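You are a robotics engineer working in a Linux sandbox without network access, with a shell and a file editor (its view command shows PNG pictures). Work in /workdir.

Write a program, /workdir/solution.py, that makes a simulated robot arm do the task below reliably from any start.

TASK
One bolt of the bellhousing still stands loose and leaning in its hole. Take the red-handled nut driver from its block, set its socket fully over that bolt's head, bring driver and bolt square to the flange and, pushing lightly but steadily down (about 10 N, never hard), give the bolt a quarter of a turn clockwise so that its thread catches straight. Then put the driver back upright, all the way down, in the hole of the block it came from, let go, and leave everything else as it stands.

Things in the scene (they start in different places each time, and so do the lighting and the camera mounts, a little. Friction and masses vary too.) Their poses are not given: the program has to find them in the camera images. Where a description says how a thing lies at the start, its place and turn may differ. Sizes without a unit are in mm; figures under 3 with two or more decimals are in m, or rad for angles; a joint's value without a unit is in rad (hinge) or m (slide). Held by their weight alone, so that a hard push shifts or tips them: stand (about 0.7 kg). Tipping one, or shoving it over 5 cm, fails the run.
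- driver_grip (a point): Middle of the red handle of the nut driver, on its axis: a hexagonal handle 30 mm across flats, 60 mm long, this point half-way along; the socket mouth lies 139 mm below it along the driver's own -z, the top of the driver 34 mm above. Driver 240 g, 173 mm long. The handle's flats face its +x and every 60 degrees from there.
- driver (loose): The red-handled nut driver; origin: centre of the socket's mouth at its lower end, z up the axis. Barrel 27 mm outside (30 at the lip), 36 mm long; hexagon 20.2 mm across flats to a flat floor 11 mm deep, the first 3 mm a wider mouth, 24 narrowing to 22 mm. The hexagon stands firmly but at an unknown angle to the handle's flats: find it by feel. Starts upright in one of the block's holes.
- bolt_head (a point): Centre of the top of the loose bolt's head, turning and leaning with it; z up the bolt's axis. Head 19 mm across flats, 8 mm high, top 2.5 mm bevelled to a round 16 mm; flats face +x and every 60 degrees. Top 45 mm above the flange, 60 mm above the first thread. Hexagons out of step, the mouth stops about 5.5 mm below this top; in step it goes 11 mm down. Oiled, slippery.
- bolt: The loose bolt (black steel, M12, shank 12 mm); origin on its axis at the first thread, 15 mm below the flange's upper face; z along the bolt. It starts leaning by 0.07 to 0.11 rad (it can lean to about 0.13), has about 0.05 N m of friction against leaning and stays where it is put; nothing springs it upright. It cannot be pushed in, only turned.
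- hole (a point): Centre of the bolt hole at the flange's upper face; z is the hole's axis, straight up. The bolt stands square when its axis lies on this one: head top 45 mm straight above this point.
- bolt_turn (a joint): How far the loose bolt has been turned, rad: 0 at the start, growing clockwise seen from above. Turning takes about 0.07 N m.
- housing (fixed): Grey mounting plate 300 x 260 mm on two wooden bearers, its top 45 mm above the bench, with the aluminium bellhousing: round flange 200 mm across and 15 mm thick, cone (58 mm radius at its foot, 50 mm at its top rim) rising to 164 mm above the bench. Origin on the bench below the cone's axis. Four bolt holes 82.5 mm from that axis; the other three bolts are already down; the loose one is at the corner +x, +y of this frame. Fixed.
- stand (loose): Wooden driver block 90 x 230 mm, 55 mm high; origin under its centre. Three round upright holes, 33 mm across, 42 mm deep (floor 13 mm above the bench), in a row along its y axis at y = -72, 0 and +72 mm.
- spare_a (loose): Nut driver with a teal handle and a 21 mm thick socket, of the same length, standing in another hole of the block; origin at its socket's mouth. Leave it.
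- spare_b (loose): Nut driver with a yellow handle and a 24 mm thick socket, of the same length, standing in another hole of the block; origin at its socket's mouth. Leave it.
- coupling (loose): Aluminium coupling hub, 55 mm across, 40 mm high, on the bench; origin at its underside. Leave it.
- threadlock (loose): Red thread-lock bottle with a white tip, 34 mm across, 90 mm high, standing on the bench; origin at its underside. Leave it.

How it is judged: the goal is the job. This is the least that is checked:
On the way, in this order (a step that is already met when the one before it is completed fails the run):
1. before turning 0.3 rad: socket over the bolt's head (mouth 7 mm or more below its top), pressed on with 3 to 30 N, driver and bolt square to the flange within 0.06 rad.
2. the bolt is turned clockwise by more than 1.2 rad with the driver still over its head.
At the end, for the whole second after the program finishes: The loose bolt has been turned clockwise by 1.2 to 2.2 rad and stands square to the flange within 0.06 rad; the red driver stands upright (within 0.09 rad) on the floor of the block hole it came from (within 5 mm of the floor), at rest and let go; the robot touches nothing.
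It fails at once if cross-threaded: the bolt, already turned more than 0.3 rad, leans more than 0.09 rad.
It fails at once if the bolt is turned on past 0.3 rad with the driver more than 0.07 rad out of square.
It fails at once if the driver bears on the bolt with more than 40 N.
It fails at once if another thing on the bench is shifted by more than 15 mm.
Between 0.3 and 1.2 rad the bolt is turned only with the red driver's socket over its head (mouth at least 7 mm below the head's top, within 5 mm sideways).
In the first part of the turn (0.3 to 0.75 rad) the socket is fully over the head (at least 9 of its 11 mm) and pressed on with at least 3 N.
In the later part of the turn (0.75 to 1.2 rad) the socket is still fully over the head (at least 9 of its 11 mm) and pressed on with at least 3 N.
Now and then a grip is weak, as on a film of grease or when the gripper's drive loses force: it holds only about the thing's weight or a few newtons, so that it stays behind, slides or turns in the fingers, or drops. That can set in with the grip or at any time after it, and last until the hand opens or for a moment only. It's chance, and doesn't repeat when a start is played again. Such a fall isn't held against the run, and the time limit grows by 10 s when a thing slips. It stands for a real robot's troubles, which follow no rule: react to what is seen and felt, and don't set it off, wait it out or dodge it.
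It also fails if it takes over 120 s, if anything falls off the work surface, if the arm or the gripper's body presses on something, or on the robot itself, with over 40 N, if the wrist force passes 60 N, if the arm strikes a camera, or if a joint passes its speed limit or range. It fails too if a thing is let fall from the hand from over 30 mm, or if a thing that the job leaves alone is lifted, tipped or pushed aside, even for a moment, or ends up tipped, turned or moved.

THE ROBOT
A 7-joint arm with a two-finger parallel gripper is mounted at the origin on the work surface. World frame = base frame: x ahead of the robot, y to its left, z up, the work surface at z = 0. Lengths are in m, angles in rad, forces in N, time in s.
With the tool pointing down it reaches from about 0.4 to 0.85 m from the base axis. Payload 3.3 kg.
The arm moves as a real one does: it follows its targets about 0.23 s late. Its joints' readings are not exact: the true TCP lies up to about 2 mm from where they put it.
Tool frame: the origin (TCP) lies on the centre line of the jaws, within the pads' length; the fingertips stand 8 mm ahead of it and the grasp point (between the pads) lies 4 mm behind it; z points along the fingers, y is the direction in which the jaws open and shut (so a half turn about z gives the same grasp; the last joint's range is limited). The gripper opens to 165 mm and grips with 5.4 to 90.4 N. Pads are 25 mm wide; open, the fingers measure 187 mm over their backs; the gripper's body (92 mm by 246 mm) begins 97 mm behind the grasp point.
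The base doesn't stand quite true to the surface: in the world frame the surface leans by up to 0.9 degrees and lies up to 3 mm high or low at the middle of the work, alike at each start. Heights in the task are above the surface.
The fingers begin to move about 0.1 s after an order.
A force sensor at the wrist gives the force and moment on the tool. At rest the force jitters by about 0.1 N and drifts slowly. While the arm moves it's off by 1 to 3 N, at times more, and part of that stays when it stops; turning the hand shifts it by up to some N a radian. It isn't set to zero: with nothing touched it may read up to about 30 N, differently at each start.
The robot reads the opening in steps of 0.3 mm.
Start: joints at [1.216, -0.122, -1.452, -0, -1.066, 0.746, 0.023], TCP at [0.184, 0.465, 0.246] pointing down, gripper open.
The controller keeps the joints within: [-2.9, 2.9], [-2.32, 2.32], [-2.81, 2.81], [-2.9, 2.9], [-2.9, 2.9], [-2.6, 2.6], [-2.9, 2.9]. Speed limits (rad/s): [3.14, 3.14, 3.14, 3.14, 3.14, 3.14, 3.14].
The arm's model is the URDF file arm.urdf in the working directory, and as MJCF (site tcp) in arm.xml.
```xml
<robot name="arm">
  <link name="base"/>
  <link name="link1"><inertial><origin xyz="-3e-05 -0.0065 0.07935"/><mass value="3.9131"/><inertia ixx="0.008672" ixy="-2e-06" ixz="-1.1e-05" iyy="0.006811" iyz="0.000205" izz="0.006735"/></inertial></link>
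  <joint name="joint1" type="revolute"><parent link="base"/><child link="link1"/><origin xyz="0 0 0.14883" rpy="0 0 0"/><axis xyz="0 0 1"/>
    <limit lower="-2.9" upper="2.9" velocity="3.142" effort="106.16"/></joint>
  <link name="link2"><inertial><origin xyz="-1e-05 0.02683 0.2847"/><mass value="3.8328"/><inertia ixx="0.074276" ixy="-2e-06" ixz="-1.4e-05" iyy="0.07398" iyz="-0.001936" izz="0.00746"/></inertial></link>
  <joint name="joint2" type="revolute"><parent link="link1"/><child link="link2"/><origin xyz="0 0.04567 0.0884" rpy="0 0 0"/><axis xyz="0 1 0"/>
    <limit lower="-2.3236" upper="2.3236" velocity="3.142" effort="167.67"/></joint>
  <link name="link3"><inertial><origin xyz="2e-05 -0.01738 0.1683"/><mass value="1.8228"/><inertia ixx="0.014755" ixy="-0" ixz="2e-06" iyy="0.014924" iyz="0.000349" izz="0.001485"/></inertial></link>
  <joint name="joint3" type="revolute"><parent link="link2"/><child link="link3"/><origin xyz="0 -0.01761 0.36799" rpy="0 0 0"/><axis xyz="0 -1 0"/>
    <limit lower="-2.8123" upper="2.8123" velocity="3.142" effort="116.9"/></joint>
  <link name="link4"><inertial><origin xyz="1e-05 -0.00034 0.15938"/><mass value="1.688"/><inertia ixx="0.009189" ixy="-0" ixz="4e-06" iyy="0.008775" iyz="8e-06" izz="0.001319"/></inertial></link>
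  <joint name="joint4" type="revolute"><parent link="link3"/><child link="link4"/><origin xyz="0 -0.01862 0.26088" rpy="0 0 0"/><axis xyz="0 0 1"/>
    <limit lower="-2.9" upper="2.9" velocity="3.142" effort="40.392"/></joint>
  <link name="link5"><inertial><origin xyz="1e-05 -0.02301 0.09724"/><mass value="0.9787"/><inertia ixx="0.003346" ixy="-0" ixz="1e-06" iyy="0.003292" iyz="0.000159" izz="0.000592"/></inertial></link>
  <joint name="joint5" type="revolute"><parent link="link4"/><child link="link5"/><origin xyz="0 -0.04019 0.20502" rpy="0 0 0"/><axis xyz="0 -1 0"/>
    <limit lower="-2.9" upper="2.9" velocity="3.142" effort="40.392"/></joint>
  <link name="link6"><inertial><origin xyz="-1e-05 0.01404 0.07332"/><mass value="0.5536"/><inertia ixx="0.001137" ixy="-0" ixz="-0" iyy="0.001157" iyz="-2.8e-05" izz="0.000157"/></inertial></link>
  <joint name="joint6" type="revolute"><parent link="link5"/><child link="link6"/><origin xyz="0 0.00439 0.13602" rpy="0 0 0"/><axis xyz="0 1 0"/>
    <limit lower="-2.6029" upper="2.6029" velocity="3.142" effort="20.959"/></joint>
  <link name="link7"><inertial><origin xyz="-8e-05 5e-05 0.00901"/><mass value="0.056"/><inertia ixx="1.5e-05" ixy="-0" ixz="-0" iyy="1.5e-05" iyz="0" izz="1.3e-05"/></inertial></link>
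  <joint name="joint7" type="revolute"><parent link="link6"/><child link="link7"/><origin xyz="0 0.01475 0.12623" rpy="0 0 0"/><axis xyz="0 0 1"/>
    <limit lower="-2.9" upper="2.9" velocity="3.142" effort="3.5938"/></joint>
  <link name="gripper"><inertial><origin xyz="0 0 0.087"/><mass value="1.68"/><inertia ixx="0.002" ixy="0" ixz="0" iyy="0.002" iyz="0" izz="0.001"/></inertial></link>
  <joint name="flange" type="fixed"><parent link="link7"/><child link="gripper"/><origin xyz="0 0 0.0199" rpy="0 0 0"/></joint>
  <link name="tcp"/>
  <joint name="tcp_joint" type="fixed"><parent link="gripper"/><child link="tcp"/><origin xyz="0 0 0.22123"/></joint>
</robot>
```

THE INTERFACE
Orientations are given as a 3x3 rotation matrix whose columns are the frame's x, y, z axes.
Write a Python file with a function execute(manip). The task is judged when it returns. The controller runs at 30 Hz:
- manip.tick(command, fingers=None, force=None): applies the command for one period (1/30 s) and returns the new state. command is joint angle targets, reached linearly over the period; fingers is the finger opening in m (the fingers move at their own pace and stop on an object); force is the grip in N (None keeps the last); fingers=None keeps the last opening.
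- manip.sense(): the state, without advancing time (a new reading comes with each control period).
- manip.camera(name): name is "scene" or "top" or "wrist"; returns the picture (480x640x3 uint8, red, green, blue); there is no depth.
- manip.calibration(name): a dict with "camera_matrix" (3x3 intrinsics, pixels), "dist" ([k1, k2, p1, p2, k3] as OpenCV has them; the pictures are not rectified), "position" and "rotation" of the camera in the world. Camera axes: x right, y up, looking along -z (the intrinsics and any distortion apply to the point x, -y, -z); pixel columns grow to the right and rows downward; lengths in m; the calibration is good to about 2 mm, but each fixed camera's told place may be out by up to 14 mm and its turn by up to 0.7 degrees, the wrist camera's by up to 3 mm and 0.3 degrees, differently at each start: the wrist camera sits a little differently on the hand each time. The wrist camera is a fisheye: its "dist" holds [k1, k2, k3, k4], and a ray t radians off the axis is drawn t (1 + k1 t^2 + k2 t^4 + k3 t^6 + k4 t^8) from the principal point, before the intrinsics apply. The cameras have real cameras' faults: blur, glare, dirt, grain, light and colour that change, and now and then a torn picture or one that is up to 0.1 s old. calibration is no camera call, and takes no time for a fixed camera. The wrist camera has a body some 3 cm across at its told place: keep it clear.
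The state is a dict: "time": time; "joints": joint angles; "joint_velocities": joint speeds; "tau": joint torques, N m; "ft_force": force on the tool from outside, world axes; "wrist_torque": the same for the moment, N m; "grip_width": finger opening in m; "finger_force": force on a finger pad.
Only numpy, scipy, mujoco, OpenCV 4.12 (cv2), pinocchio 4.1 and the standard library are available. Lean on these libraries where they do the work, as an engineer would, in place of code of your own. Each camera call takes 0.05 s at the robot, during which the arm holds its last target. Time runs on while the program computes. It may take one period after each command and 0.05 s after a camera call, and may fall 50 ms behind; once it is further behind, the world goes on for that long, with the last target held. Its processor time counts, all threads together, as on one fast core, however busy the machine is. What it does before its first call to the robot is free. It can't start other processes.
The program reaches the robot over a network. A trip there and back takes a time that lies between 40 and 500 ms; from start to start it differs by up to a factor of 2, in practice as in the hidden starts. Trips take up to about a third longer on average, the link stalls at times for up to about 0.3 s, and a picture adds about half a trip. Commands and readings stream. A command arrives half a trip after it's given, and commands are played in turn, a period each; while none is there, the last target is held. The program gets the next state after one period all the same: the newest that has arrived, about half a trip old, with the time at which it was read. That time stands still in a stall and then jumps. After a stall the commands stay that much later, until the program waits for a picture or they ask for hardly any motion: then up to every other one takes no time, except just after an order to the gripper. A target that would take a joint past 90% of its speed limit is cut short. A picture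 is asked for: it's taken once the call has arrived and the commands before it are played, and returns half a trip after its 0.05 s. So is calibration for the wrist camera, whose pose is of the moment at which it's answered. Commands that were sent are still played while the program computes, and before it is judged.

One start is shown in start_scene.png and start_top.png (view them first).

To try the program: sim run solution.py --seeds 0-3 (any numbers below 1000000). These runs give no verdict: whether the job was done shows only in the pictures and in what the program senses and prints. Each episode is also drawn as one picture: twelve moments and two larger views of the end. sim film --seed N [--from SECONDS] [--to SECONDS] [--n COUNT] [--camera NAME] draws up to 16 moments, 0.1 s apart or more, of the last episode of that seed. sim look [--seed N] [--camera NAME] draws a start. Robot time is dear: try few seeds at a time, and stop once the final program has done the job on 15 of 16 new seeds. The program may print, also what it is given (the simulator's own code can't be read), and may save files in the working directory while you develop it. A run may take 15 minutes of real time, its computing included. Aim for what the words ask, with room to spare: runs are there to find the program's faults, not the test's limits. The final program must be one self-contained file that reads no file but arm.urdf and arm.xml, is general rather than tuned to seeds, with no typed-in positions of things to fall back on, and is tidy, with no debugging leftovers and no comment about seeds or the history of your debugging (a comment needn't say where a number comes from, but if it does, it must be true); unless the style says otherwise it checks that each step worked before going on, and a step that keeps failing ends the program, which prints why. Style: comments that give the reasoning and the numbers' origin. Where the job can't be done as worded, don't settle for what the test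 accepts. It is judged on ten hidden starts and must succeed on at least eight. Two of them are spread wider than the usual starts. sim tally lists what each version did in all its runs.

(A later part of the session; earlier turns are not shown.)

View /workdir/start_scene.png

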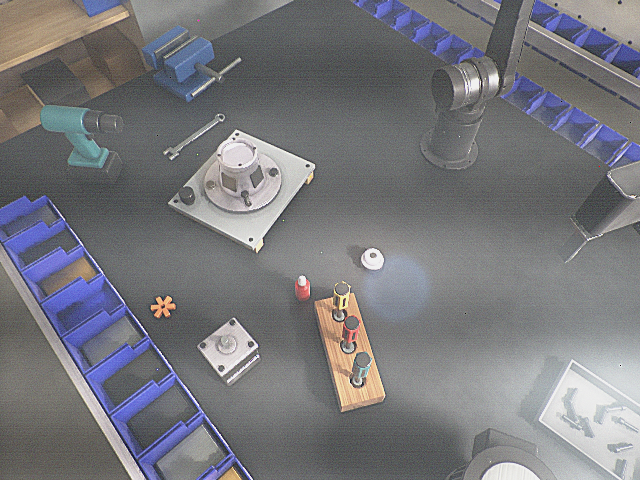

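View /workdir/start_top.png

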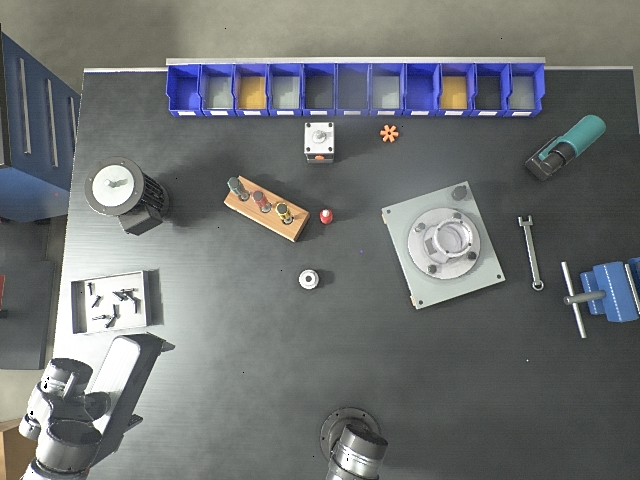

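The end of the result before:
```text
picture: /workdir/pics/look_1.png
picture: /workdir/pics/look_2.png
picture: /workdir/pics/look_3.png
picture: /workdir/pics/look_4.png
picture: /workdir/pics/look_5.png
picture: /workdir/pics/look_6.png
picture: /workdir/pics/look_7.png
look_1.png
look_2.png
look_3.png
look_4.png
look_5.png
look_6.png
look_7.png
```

```bash
cd /workdir; python3 -c "
import cv2,numpy as np
im=[cv2.imread(f'pics/look_{i}.png') for i in range(1,8)]
print([i.shape for i in im])
cv2.imwrite('/tmp/m.png',np.vstack([np.hstack(im[0:3]),np.hstack(im[3:6])]))
"
```

View /tmp/m.png

View /workdir/pics/look_7.png

```text
[(480, 640, 3), (480, 640, 3), (480, 640, 3), (480, 640, 3), (480, 640, 3), (480, 640, 3), (480, 640, 3)]
```

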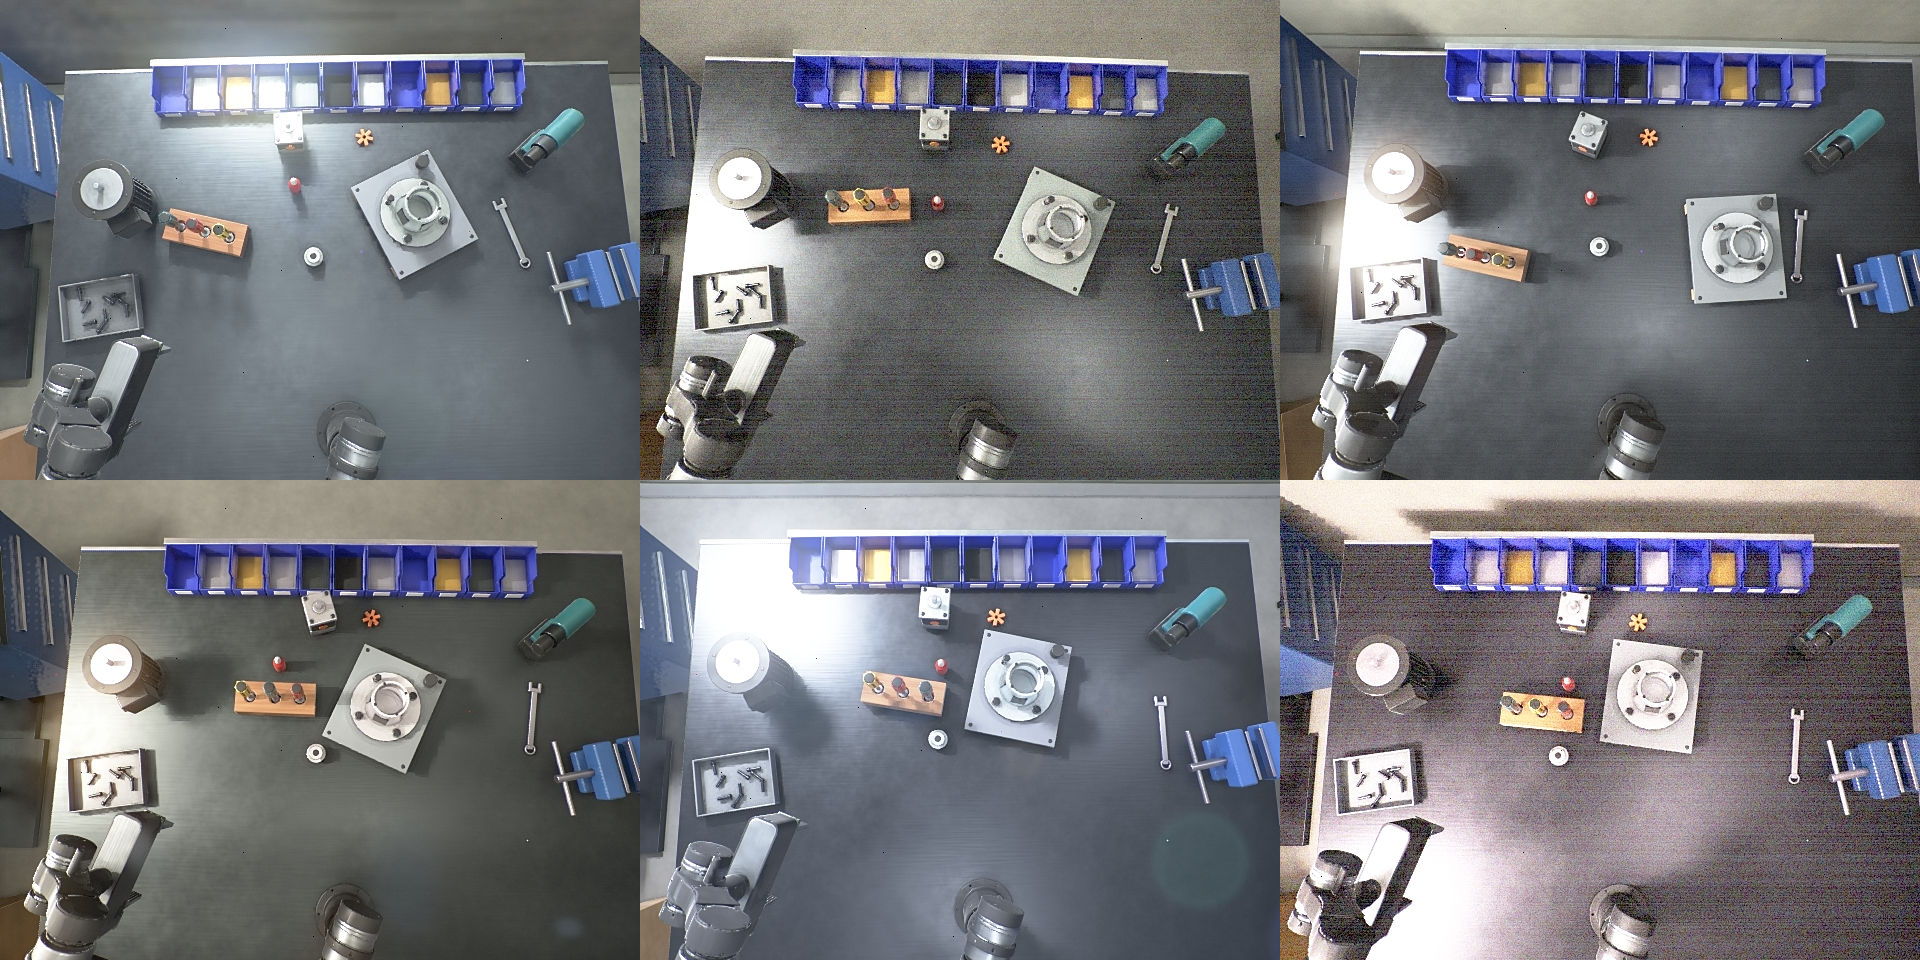

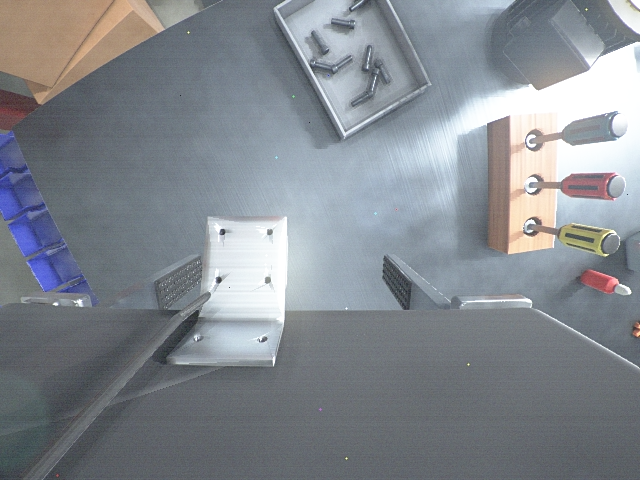

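```bash
mkdir -p /workdir/dev /workdir/data; cd /workdir; cat > dev/probe0.py <<'E'
import numpy as np, pickle, time, os, mujoco
def execute(manip):
    np.set_printoptions(precision=4,suppress=True,linewidth=150)
    s=manip.sense(); print(s)
    out={'s':s}
    for n in ('top','scene','wrist'):
        t=manip.sense()['time']
        im=manip.camera(n); t1=manip.sense()['time']; c=manip.calibration(n); t2=manip.sense()['time']
        print(n,t,t1,t2,c); out[n]=(im,c)
    m=mujoco.MjModel.from_xml_path('arm.xml'); d=mujoco.MjData(m)
    d.qpos[:]=s['joints']; mujoco.mj_kinematics(m,d)
    p=d.site_xpos[0]; R=d.site_xmat[0].reshape(3,3)
    c=out['wrist'][1]
    print(p,R,R.T@(np.array(c['position'])-p),R.T@np.array(c['rotation']))
    for i in range(8):
        s=manip.tick(out['s']['joints']); print(s['time'],s['ft_force'],s['wrist_torque'])
    pickle.dump(out,open('data/p0_%d.pkl'%len(os.listdir('data')),'wb'))
E
time sim run dev/probe0.py --seeds 1-2; ls data
```

```text
seed 1: ran (3.25 s)
  peaks (forces smoothed over 0.04 s; joint_speed as a share of its limit): {'wrist_N': 0.02, 'joint_speed': 0.0}
  printed:
    {'time': 0.0, 'joints': array([ 1.2179, -0.1201, -1.452 ,  0.0017, -1.0671,  0.7483,  0.023 ]), 'joint_velocities': array([-0.0007, -0.    ,  0.0013,  0.0005,  0.0004,  0.0006,  0.    ]), 'tau': array([  0.0754, -21.962 ,  30.8718,  -1.1239,   2.5591,   0.0125,   0.0271]), 'ft_force': array([ 0.6408, -4.3933, -1.9529]), 'wrist_torque': array([ 0.0082, -0.0336,  0.0568]), 'finger_force': 0.0, 'grip_width': 0.165312}
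    top 0.0 0.2917 0.2917 {'camera_matrix': array([[432.1133,   0.    , 324.1533],
           [  0.    , 431.5667, 239.7867],
           [  0.    ,   0.    ,   1.    ]]), 'dist': array([-0.0562,  0.0644,  0.0006,  0.0008, -0.0208]), 'position': array([0.3583, 0.0743, 1.2623]), 'rotation': array([[-0.0197,  0.9901, -0.1389],
           [-0.9998, -0.0195,  0.003 ],
           [ 0.0003,  0.139 ,  0.9903]])}
    scene 0.2917 0.725 0.725 {'camera_matrix': array([[460.7467,   0.    , 322.04  ],
           [  0.    , 460.8867, 240.0533],
           [  0.    ,   0.    ,   1.    ]]), 'dist': array([0., 0., 0., 0., 0.]), 'position': array([0.8875, 0.4223, 0.9785]), 'rotation': array([[-0.6951, -0.6227,  0.3593],
           [ 0.7189, -0.6044,  0.3434],
           [ 0.0033,  0.497 ,  0.8677]])}
    wrist 0.725 1.1833 1.4333 {'camera_matrix': array([[237.05,   0.  , 319.5 ],
           [  0.  , 237.6 , 239.5 ],
           [  0.  ,   0.  ,   1.  ]]), 'dist': array([0.3497, 0.0012, 0.    , 0.    ]), 'position': array([0.2313, 0.5232, 0.447 ]), 'rotation': array([[ 0.9302,  0.3572,  0.0839],
           [-0.367 ,  0.9067,  0.2079],
           [-0.0019, -0.2242,  0.9745]])}
    [0.1824 0.464  0.2452] [[-0.3667 -0.9303 -0.0036]
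     [-0.9303  0.3667 -0.0047]
     [ 0.0057  0.0016 -1.    ]] [-0.0719 -0.0235 -0.2023] [[ 0.0003 -0.9758 -0.2186]
     [-1.     -0.0002 -0.0003]
     [ 0.0003  0.2186 -0.9758]]
    1.4583 [ 0.7097 -4.2917 -1.9318] [ 0.0032 -0.0214  0.0462]
    1.4667 [ 0.7195 -4.3025 -1.9352] [ 0.0004 -0.0198  0.0517]
    1.5167 [ 0.5238 -4.3276 -1.9764] [ 0.0085 -0.0281  0.0441]
    1.5583 [ 0.4933 -4.4535 -1.9032] [-0.0041 -0.0124  0.0567]
    1.5917 [ 0.5787 -4.3445 -1.8267] [ 0.0059 -0.0197  0.0546]
    1.6083 [ 0.6005 -4.4465 -2.0364] [-0.0028 -0.008   0.0567]
    1.6417 [ 0.7201 -4.2959 -1.968 ] [ 0.0135 -0.0219  0.0633]
    1.7 [ 0.6425 -4.3691 -1.9489] [ 0.0006 -0.0179  0.0508]
seed 2: ran (3.24 s)
  peaks (forces smoothed over 0.04 s; joint_speed as a share of its limit): {'wrist_N': 0.02, 'joint_speed': 0.0}
  printed:
    {'time': 0.0, 'joints': array([ 1.218 , -0.1201, -1.452 ,  0.0018, -1.0671,  0.7483,  0.023 ]), 'joint_velocities': array([ 0.0004,  0.0003,  0.0009, -0.0008,  0.0003,  0.0002, -0.0002]), 'tau': array([  0.0708, -21.9893,  30.8273,  -1.1597,   2.5407,   0.0031,  -0.0046]), 'ft_force': array([-0.1815, -1.6054, -6.514 ]), 'wrist_torque': array([-0.0318, -0.0842,  0.0199]), 'finger_force': 0.0, 'grip_width': 0.165312}
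    top 0.0 0.3 0.3 {'camera_matrix': array([[432.1133,   0.    , 324.1533],
           [  0.    , 431.5667, 239.7867],
           [  0.    ,   0.    ,   1.    ]]), 'dist': array([-0.0562,  0.0644,  0.0006,  0.0008, -0.0208]), 'position': array([0.3768, 0.0876, 1.2764]), 'rotation': array([[ 0.0133,  0.9904, -0.1376],
           [-0.9993,  0.0179,  0.0317],
           [ 0.0339,  0.1371,  0.99  ]])}
    scene 0.3 0.7333 0.7333 {'camera_matrix': array([[460.7467,   0.    , 322.04  ],
           [  0.    , 460.8867, 240.0533],
           [  0.    ,   0.    ,   1.    ]]), 'dist': array([0., 0., 0., 0., 0.]), 'position': array([0.8981, 0.4542, 1.002 ]), 'rotation': array([[-0.7197, -0.5995,  0.3502],
           [ 0.6942, -0.6141,  0.3754],
           [-0.01  ,  0.5133,  0.8581]])}
    wrist 0.7333 1.1583 1.4083 {'camera_matrix': array([[237.05,   0.  , 319.5 ],
           [  0.  , 237.6 , 239.5 ],
           [  0.  ,   0.  ,   1.  ]]), 'dist': array([0.3497, 0.0012, 0.    , 0.    ]), 'position': array([0.2313, 0.5232, 0.447 ]), 'rotation': array([[ 0.9302,  0.3572,  0.0839],
           [-0.367 ,  0.9067,  0.2079],
           [-0.0019, -0.2242,  0.9745]])}
    [0.1824 0.464  0.2452] [[-0.3667 -0.9303 -0.0036]
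     [-0.9303  0.3667 -0.0048]
     [ 0.0057  0.0016 -1.    ]] [-0.0719 -0.0235 -0.2023] [[ 0.0003 -0.9758 -0.2186]
     [-1.     -0.0002 -0.0003]
     [ 0.0003  0.2186 -0.9758]]
    1.45 [-0.2657 -1.6896 -6.4285] [-0.0209 -0.0846  0.02  ]
    1.4833 [-0.1219 -1.7462 -6.4761] [-0.027  -0.0939  0.0378]
    1.5083 [-0.2361 -1.6639 -6.469 ] [-0.0291 -0.0946  0.0164]
    1.525 [-0.1527 -1.6176 -6.3811] [-0.0389 -0.0906  0.0157]
    1.5583 [-0.154  -1.6085 -6.6413] [-0.042  -0.0845  0.0254]
    1.6167 [-0.0892 -1.692  -6.552 ] [-0.0308 -0.0955  0.0187]
    1.6417 [-0.0685 -1.7052 -6.5344] [-0.0312 -0.0865  0.0273]
    1.675 [-0.1644 -1.6739 -6.4417] [-0.0433 -0.0991  0.0244]
seed 1 drawn, picture: /workdir/pics/film_2_1.png
seed 2 drawn, picture: /workdir/pics/film_2_2.png
2 run
p0_0.pkl
p0_1.pkl

real	0m10.287s
user	0m0.033s
sys	0m0.004s
```

```bash
cd /workdir; python3 -c "
import cv2,numpy as np,pickle
o=[pickle.load(open(f'data/p0_{i}.pkl','rb')) for i in (0,1)]
cv2.imwrite('/tmp/m.png',np.vstack([np.hstack([a[n][0][...,::-1] for n in ('top','scene','wrist')]) for a in o]))
def bp(c,uv,z):
    x=cv2.undistortPoints(np.array([[uv]],float),c['camera_matrix'],c['dist'])[0,0]
    d=c['rotation']@np.array([x[0],-x[1],-1]); return c['position']+d*(z-c['position'][2])/d[2]
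c=o[0]['top'][1]
print(bp(c,(192,225),.18),bp(c,(423,208),.164),bp(c,(207,235),.055),bp(c,(170,226),.055),bp(c,(245,243),.055))
c=o[1]['top'][1]
print(bp(c,(249,194),.18),bp(c,(1068-640,220),.164))
"
```

View /tmp/m.png

```text
[0.55505033 0.40797289 0.18      ] [ 0.59093935 -0.18764307  0.164     ] [0.54801446 0.4028605  0.055     ] [0.57621205 0.50981865 0.055     ] [0.52293315 0.29439027 0.055     ]
[0.64574372 0.24904088 0.18      ] [ 0.58940876 -0.22219426  0.164     ]
```

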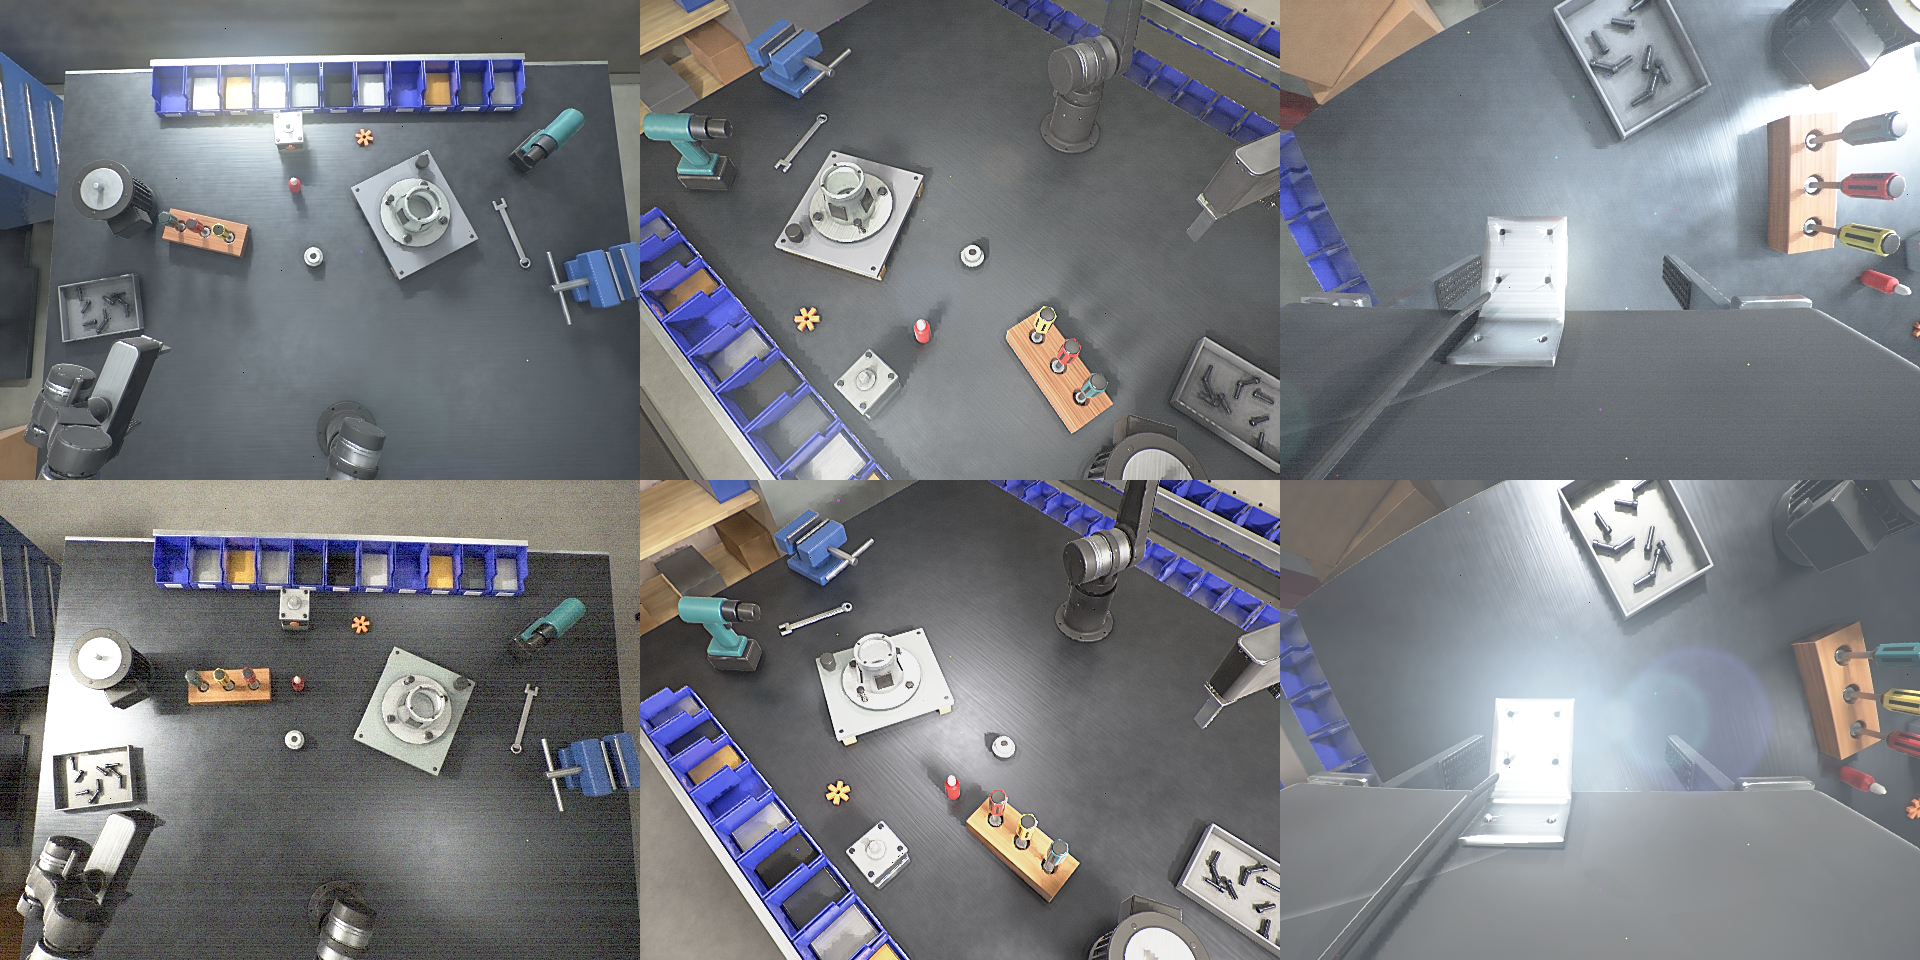

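```bash
cd /workdir; cat > dev/base.py <<'E'
import numpy as np, pickle, time, os, mujoco, cv2
from scipy.spatial.transform import Rotation as Rot, Slerp
np.set_printoptions(precision=4,suppress=True,linewidth=170)
M=mujoco.MjModel.from_xml_path('arm.xml'); D=mujoco.MjData(M)
def fk(q):
    D.qpos[:]=q; mujoco.mj_kinematics(M,D); return D.site_xpos[0].copy(),D.site_xmat[0].reshape(3,3).copy()
def jac(q):
    D.qpos[:]=q; mujoco.mj_kinematics(M,D); mujoco.mj_comPos(M,D); J=np.zeros((6,7)); mujoco.mj_jacSite(M,D,J[:3],J[3:],0); return J
def down(psi):
    c,s=np.cos(psi),np.sin(psi); return np.array([[c,s,0],[s,-c,0],[0,0,-1.]])
def ik(p,R,q):
    q=np.array(q,float)
    for i in range(30):
        pp,RR=fk(q); e=np.r_[p-pp,Rot.from_matrix(R@RR.T).as_rotvec()]
        if np.abs(e).max()<1e-6: break
        J=jac(q); q+=J.T@np.linalg.solve(J@J.T+1e-6*np.eye(6),e)
    return q
class Arm:
    def __init__(s,m):
        s.m=m; s.s=m.sense(); s.q=np.array([1.216,-0.122,-1.452,0,-1.066,0.746,0.023]); s.log=[]; s.pics=[]
        s.p,R=fk(s.q); s.psi=np.arctan2(R[1,0],R[0,0])%(2*np.pi)
    def tick(s,**k):
        s.s=s.m.tick(s.q,**k); s.log.append((s.q.copy(),s.s)); return s.s
    def move(s,p,psi,T):
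        n=int(T*30); p0=s.p.copy(); a=s.psi; p=np.array(p,float)
        for i in range(1,n+1):
            u=i/n; u=u**3*(10-15*u+6*u*u); s.p=p0+u*(p-p0); s.psi=a+u*(psi-a)
            s.q=ik(s.p,down(s.psi),s.q); s.tick()
    def wait(s,T,**k):
        for i in range(int(T*30)): s.tick(**k); k={}
    def snap(s,n='wrist'):
        im=s.m.camera(n); c=s.m.calibration(n); st=s.m.sense(); s.pics.append((n,im,c,st,s.q.copy()))
    def save(s,name): pickle.dump((s.pics,s.log),open('data/%s.pkl'%name,'wb'))
E
cat dev/base.py > dev/p1.py; cat >> dev/p1.py <<'E'
def execute(manip):
    a=Arm(manip); a.snap('top'); a.snap('scene')
    a.move([0.25,0.46,0.30],a.psi,1)
    P=np.pi
    for p,psi,T in [((0.48,0.40,0.24),P,2),((0.555,0.33,0.24),1.5*P,2),((0.555,0.48,0.24),.5*P,3),((0.555,0.405,0.22),P,2),
        ((0.47,-0.15,0.22),P,3),((0.53,-0.05,0.21),.5*P,2),((0.53,-0.22,0.21),1.5*P-.3,3),((0.55,-0.14,0.2),P,2)]:
        a.move(p,psi,T); a.wait(.6); a.snap(); print(a.s['time'],a.q,fk(a.s['joints'])[0]-a.p,a.s['ft_force'],a.s['wrist_torque'])
    a.save('p1')
E
sim run dev/p1.py --seeds 1; python3 -c "
import cv2,numpy as np,pickle
p,l=pickle.load(open('data/p1.pkl','rb'))
im=[x[1][...,::-1] for x in p[2:]]
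cv2.imwrite('/tmp/m.png',np.vstack([np.hstack(im[0:2]),np.hstack(im[2:4])]))
cv2.imwrite('/tmp/m2.png',np.vstack([np.hstack(im[4:6]),np.hstack(im[6:8])]))
"
```

View /tmp/m.png

View /tmp/m2.png

```text
seed 1: ran (32.47 s)
  peaks (forces smoothed over 0.04 s; joint_speed as a share of its limit): {'wrist_N': 1.26, 'joint_speed': 0.65}
  printed:
    4.3583 [ 0.7133  0.1852 -1.1719  0.     -0.9405  0.844   0.7133] [-0.0012 -0.0006  0.0002] [-4.5658 -4.3866 -1.7523] [-0.0139 -0.0147  0.0927]
    7.675 [ 0.5544  0.2381 -1.1155 -0.     -0.9195  0.8685 -1.0164] [0.0001 0.0002 0.    ] [ 1.8676 -3.0572 -1.953 ] [ 0.0282 -0.0234  0.0354]
    11.9417 [ 0.7289  0.4739 -0.8452  0.     -0.8214  1.0012  2.2997] [ 0.0001 -0.0002  0.    ] [-6.3064  1.8654 -1.961 ] [-0.0102  0.0457  0.1063]
    15.25 [ 0.6473  0.3432 -1.0353 -0.     -0.8716  0.8915  0.6473] [ 0.0001  0.0008 -0.0001] [-4.7872 -4.5753 -2.1537] [-0.0231  0.0011  0.09  ]
    19.5583 [-0.2854 -0.1412 -1.5184 -0.     -1.0625  0.7019 -0.2854] [ 0.0001  0.0004 -0.0001] [-4.5956 -4.7102 -2.1073] [-0.0365  0.0059  0.0832]
    22.8167 [-0.0723 -0.0451 -1.4536  0.     -1.0193  0.7139  1.4985] [-0.0001 -0.0007  0.    ] [-6.2366  2.3491 -1.7153] [0.019  0.034  0.1248]
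    27.0833 [-0.3732  0.0572 -1.3574 -0.     -0.9794  0.7476 -1.644 ] [0.0002 0.0002 0.    ] [ 1.0873 -4.1842 -1.9673] [-0.0068 -0.0197  0.0458]
    30.3583 [-0.2288  0.0421 -1.3908  0.     -0.9811  0.7276 -0.2288] [ 0.0002 -0.0004  0.0001] [-4.6569 -4.4064 -1.9381] [-0.036  -0.0008  0.093 ]
seed 1 drawn, picture: /workdir/pics/film_3_1.png
1 run
```

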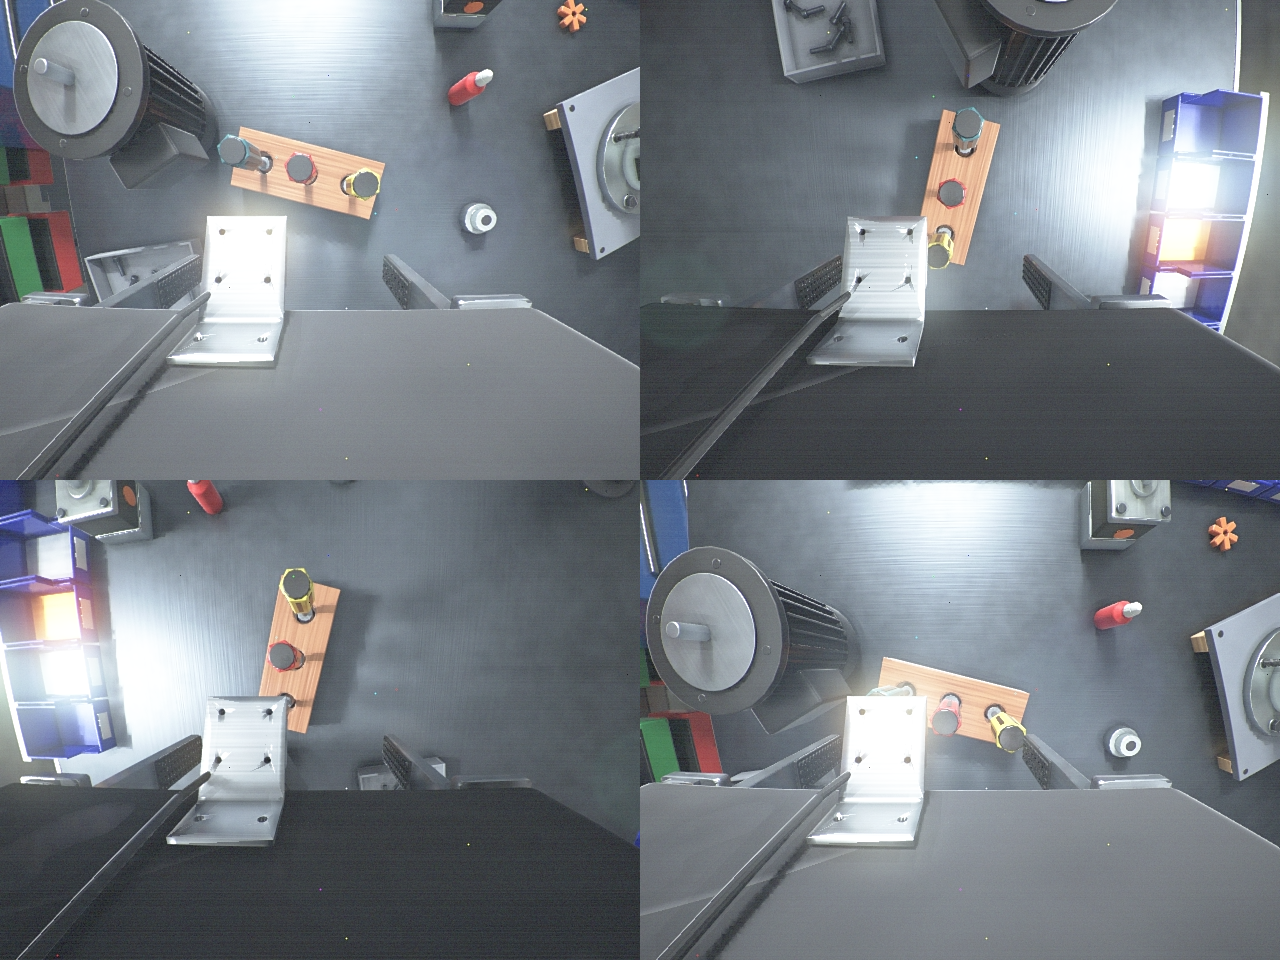

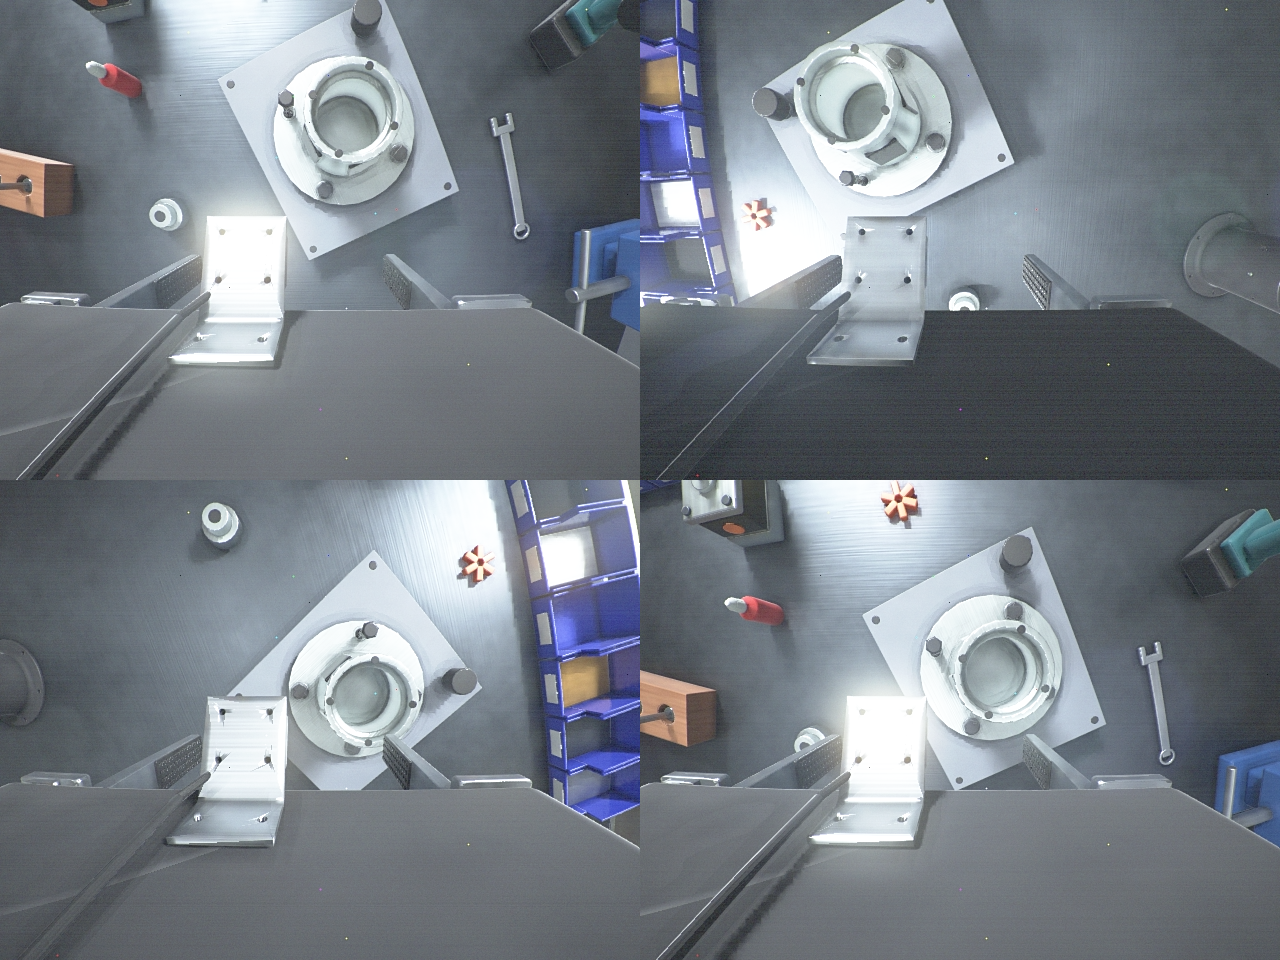

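```bash
cd /workdir; python3 -c "
import cv2,numpy as np,pickle
p,l=pickle.load(open('data/p1.pkl','rb'))
im=[x[1][...,::-1] for x in p[2:]]
def cr(i,x,y,r=40,s=6): return cv2.resize(im[i][y-r:y+r,x-r:x+r],None,fx=s,fy=s,interpolation=cv2.INTER_CUBIC)
p0=pickle.load(open('data/p0_0.pkl','rb')); im.append(p0['wrist'][0][...,::-1])
cv2.imwrite('/tmp/m.png',np.vstack([np.hstack([cr(0,300,168),cr(1,312,192),cr(2,286,176),cr(8,590,186)]),np.hstack([cr(4,287,105),cr(5,212,178),cr(6,366,152),cr(7,294,166)])]))
cv2.imwrite('/tmp/m2.png',np.hstack([cr(4,340,130,130,3),cr(5,250,130,130,3)]))
"
```

View /tmp/m.png

View /tmp/m2.png

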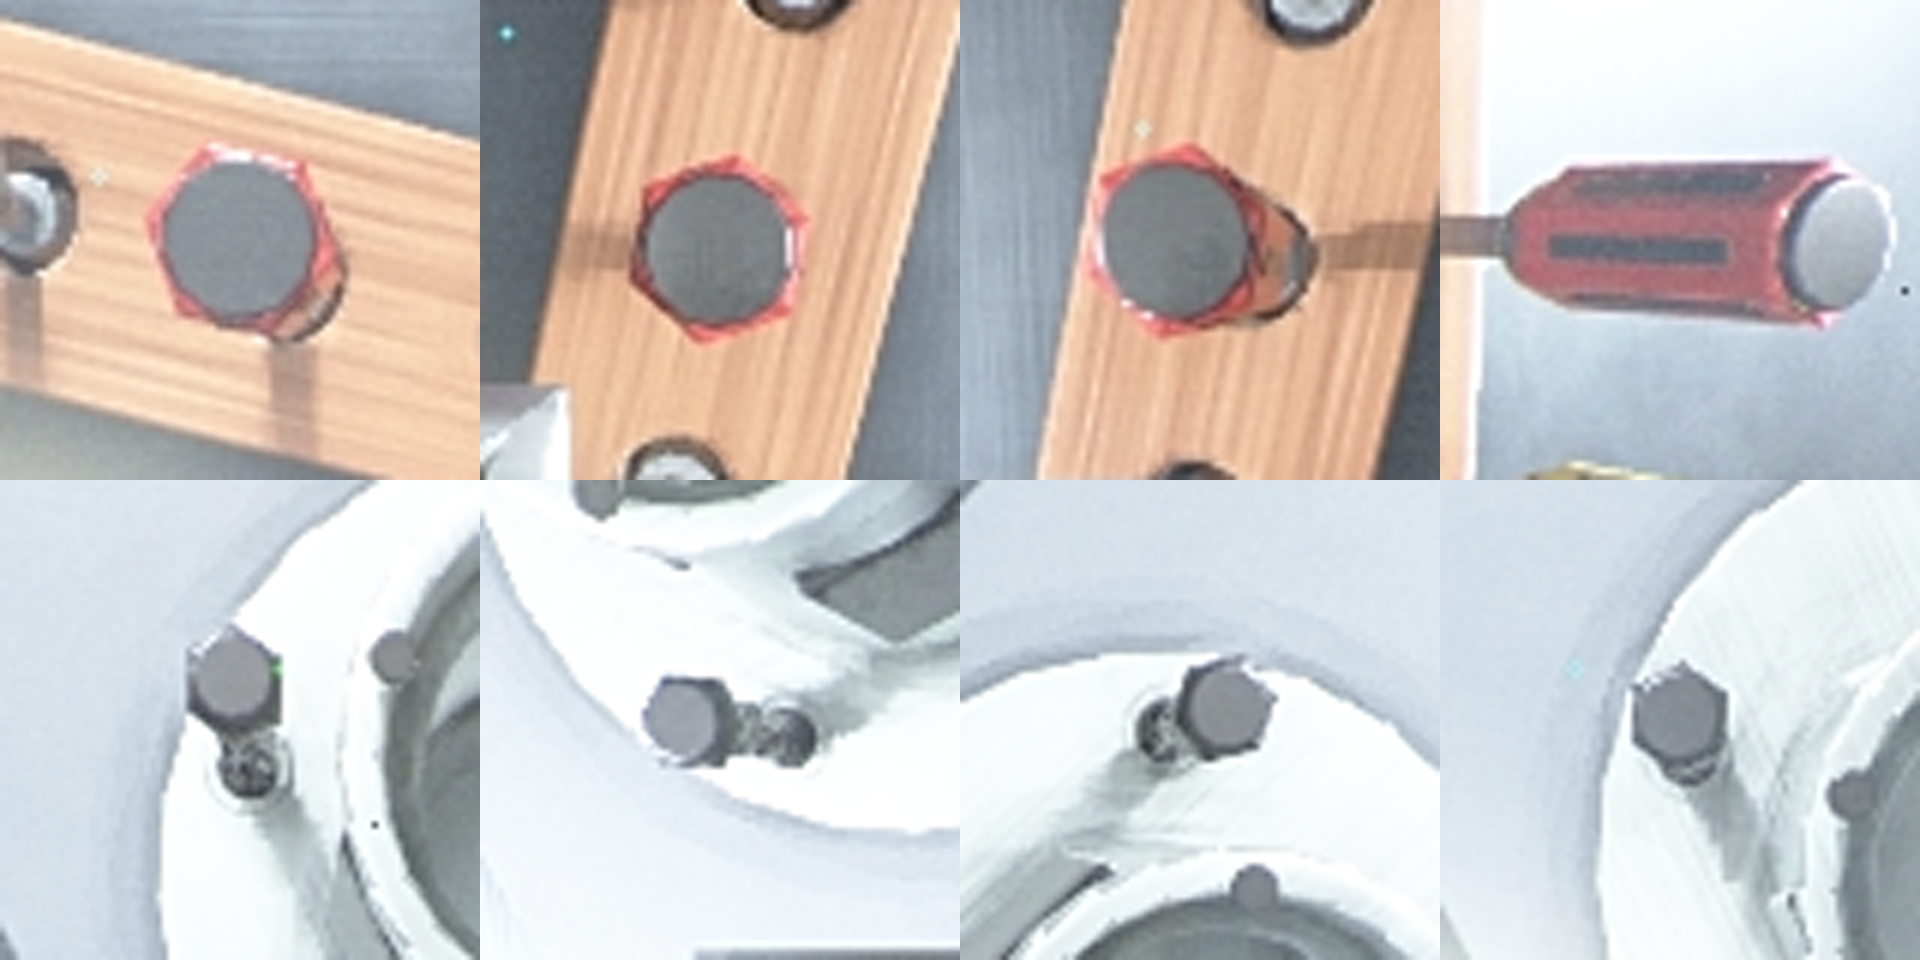

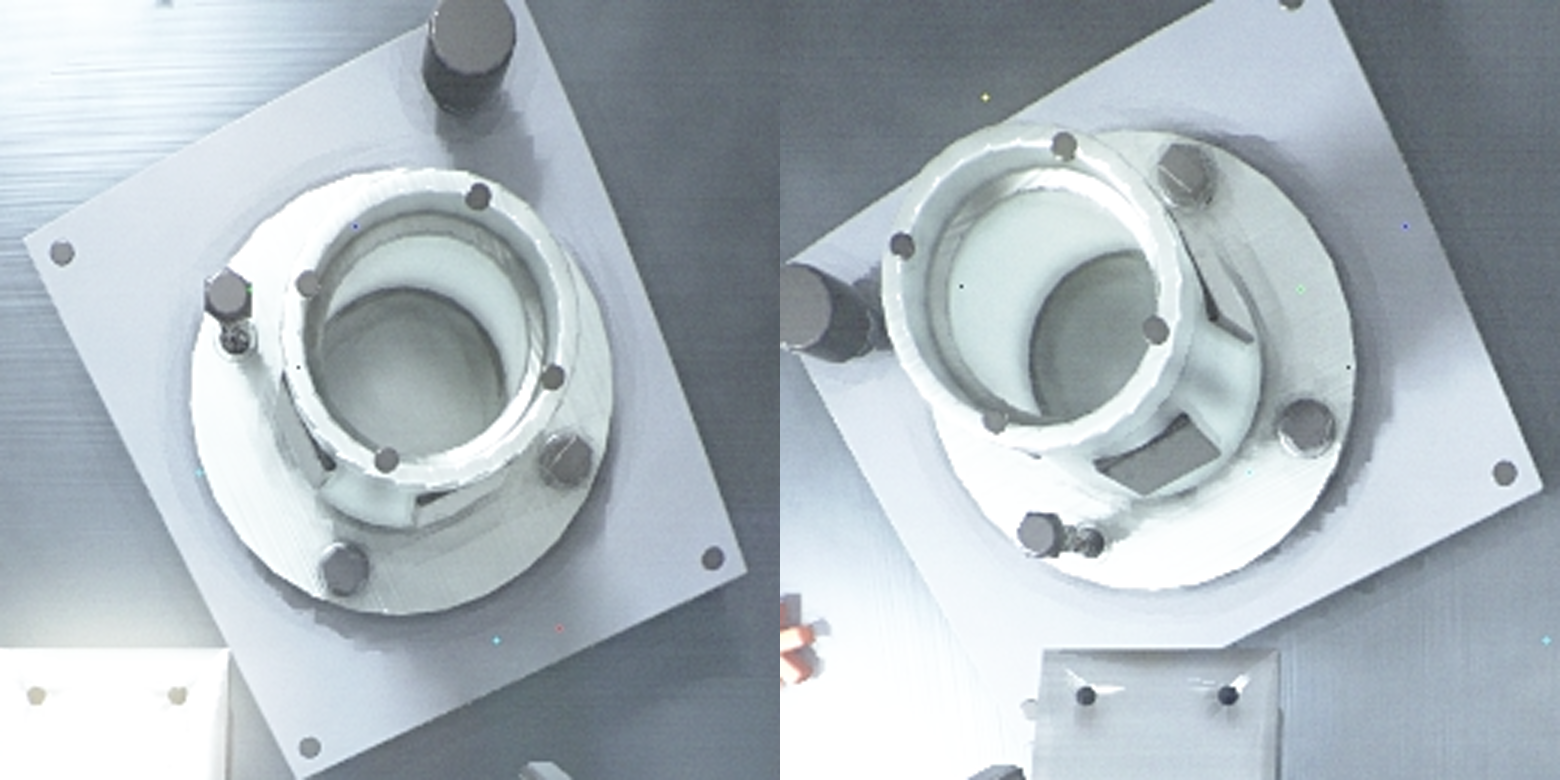

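```bash
cd /workdir; cat > dev/tri.py <<'E'
import sys; sys.path.insert(0,'dev')
from base import *
from scipy.optimize import least_squares
p,l=pickle.load(open('data/p1.pkl','rb'))
for n,im,c,st,q in p[2:]:
    pp,R=fk(st['joints']); print(R.T@(c['position']-pp)*1000,Rot.from_matrix(R.T@c['rotation']).as_rotvec(), (st['joints']-q)*1000)
V=p[6:]
def proj(c,X,d=np.zeros(6)):
    R=c['rotation']@Rot.from_rotvec(d[3:]).as_matrix(); t=c['position']+c['rotation']@d[:3]
    x=(np.atleast_2d(X)-t)@R*[1,-1,-1]
    return cv2.fisheye.distortPoints((x[:,:2]/x[:,2:])[None],c['camera_matrix'],c['dist'])[0]
def cen(im,uv,r):
    g=cv2.cvtColor(im,cv2.COLOR_RGB2GRAY).astype(np.float32); uv=np.array(uv,float)
    for it in range(5):
        P=cv2.getRectSubPix(g,(2*r+1,2*r+1),tuple(uv)); y,x=np.mgrid[-r:r+1,-r:r+1]; m=x*x+y*y<=r*r
        hi=np.percentile(P[m],70); lo=P[m].min(); w=np.clip((hi-.25*(hi-lo)-P)/(.5*(hi-lo)),0,1)*m
        uv+=[(w*x).sum()/w.sum(),(w*y).sum()/w.sum()]
    return uv,np.sqrt(w.sum()/np.pi)
obs={'pp':[(230,84),None,(373,85),(236,140)],'mp':[(313,249),None,None,(319,300)],'mm':[(447,186),None,None,(455,240)],
 'r1':[(312,95),(191,140),(375,179),(321,178)],'r2':[(369,65),(161,81),None,(381,149)],'r3':[(394,125),(215,48),None,(405,208)],'r4':[(339,153),(245,110),None,(349,235)],
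 'b_mp':[(325,189),(295,142),(299,211),(332,246)],'b_mm':[(398,153),(255,58),None,None],'b_pm':[None,None,None,(374,130)],'head':[(286,98),(207,178),(370,150),(294,165)]}
obs['mp'][1]=(361,157); obs['mm'][1]=(290,1); obs['mm'][1]=None
O=[]
for k,(n,v) in enumerate(obs.items()):
    for i,uv in enumerate(v):
        if uv: 
            u,r=cen(V[i][1],uv,11 if n[0] in 'bh' else 7); O.append((k,i,u)); print(n,i,u,r)
def res(x): 
    X=x[6:].reshape(-1,3)
    return np.r_[np.concatenate([proj(V[i][2],X[k],x[:6])[0]-u for k,i,u in O]),x[:3]/.002*.3,x[3:6]/.003*.3]
r=least_squares(res,np.r_[np.zeros(6),np.tile([.6,-.15,.1],len(obs))],loss='soft_l1',f_scale=.3)
print(r.x[:6]); print(r.fun.round(1)); X=r.x[6:].reshape(-1,3)
c=X[3:7].mean(0); d=X[0]-X[1]; a=np.arctan2(d[1],d[0]); print(c,a)
for n,x in zip(obs,X): print(n,x*1000,Rot.from_euler('z',-a).apply(x-[c[0],c[1],0])*1000)
E
python3 dev/tri.py
```

```text
[ -71.8482  -23.4866 -202.2475] [ 2.105  -2.1045 -0.2326] [ 0.0006 -0.0078 -0.0541  0.0533  0.0496  0.2378  0.066 ]
[ -71.8512  -23.4815 -202.2534] [ 2.105  -2.1045 -0.2326] [ 0.0045  0.0032 -0.001  -0.0699 -0.0055 -0.0237 -0.1404]
[ -71.845   -23.4914 -202.2456] [ 2.105  -2.1045 -0.2326] [-0.5257 -0.0033  0.0034 -0.043  -0.0141  0.0071  0.1108]
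[ -71.8491  -23.4883 -202.2467] [ 2.105  -2.1045 -0.2326] [-0.048  -0.0659 -0.0009  0.1049  0.0129  0.0093 -0.136 ]
[ -71.8442  -23.4834 -202.2511] [ 2.105  -2.1045 -0.2326] [ 0.0004  0.0372  0.0022 -0.0939 -0.0109  0.1228  0.0005]
[ -71.8516  -23.4873 -202.2522] [ 2.105  -2.1045 -0.2326] [ 0.0501 -0.0021 -0.0035  0.1765 -0.0079  0.0092  0.0551]
[ -71.8422  -23.488  -202.2428] [ 2.105  -2.1045 -0.2326] [-0.0062 -0.0071  0.0052  0.1187 -0.0103 -0.0088 -0.1206]
[ -71.8448  -23.4866 -202.2565] [ 2.105  -2.1045 -0.2326] [ 0.0207 -0.0656 -0.0043 -0.1653  0.0252  0.0296  0.1385]
pp 0 [230.2883  84.1269] 3.999078
pp 2 [372.3041  84.8612] 4.1013694
pp 3 [235.4573 139.6319] 4.0586348
mp 0 [312.7632 248.7182] 3.5285378
mp 1 [361.217  157.3193] 4.062569
mp 3 [318.837  300.0433] 3.479926
mm 0 [447.268 185.72 ] 3.7659566
mm 3 [454.3878 239.5775] 3.7656126
r1 0 [315.109  100.6448] 4.180464
r1 1 [192.0895 136.2884] 4.108972
r1 2 [369.7003 182.9874] 2.8970518
r1 3 [323.7644 178.6746] 4.644461
r2 0 [368.9053  65.7192] 4.246064
r2 1 [160.576  81.427] 4.1077776
r2 3 [380.5974 150.5848] 4.5440183
r3 0 [393.3498 125.1687] 4.484684
r3 1 [214.4448  48.5161] 4.405334
r3 3 [405.4904 208.3722] 4.384539
r4 0 [338.3413 152.492 ] 4.1316257
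r4 1 [243.656  109.1656] 4.703186
r4 3 [348.1281 234.0863] 4.4284215
b_mp 0 [326.5231 188.8861] 6.1643887
b_mp 1 [294.1535 138.5378] 5.8953247
b_mp 2 [300.4237 212.5125] 6.4877677
b_mp 3 [332.732  246.3898] 7.208152
b_mm 0 [399.7709 155.4305] 5.788135
b_mm 1 [259.0065  59.9187] 4.6975913
b_pm 3 [374.7804 132.0849] 6.7783885
head 0 [287.0494 106.7702] 6.899925
head 1 [210.5475 178.0873] 7.248842
head 2 [363.705  152.3161] 6.10298
head 3 [294.669  167.6943] 6.7865233
[ 0.0025  0.0007  0.0001  0.0015  0.0009 -0.    ]
[-0.1  0.1  0.1  0.  -0.   0.  -0.1  0.2 -0.  -0.1 -0.1 -0.1 -0.1  0.   0.1 -0.  -0.6 -3.7  0.6  0.3  3.2  0.2  1.   1.8 -0.4  0.6 -0.1 -0.6 -0.  -0.3  0.   0.7 -0.1
 -0.4 -0.9 -0.3 -0.3  0.1  0.  -0.1  0.  -0.1 -0.4  0.3 -0.2  0.3  0.   0.4  0.4 -0.  -0.2 -0.3  0.2 -0.1 -0.  -0.   0.2 -0.8  3.9  0.   0.8 -0.1 -0.1  1.2  0.4  0.1
  0.   0.1  0.1 -0. ]
[ 0.6155 -0.2094  0.1681] 0.44769431902506285
pp [687.4227 -47.231   47.4873] [135.068  115.0426  47.4873]
mp [ 443.5311 -164.3513   48.0168] [-135.4875  115.0426   48.0168]
mm [ 544.213  -371.581    51.1321] [-134.4353 -115.3482   51.1321]
r1 [ 628.2666 -170.854   167.4159] [ 28.227   29.211  167.4159]
r2 [ 655.5622 -222.6388  169.1006] [ 30.4155 -29.2864 169.1006]
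r3 [ 601.8992 -249.5717  167.5074] [-29.6179 -30.3348 167.5074]
r4 [ 576.1382 -194.5565  168.3848] [-29.0246  30.4102 168.3848]
b_mp [ 538.8798 -185.1926   71.6508] [-58.5576  54.9799  71.6508]
b_mm [ 590.122  -299.8745   35.6714] [-62.0099 -70.5819  35.6714]
b_pm [ 685.3199 -230.9088  102.897 ] [ 53.6605 -49.623  102.897 ]
head [ 644.6278 -133.8282   87.0167] [59.0037 55.5052 87.0167]
```

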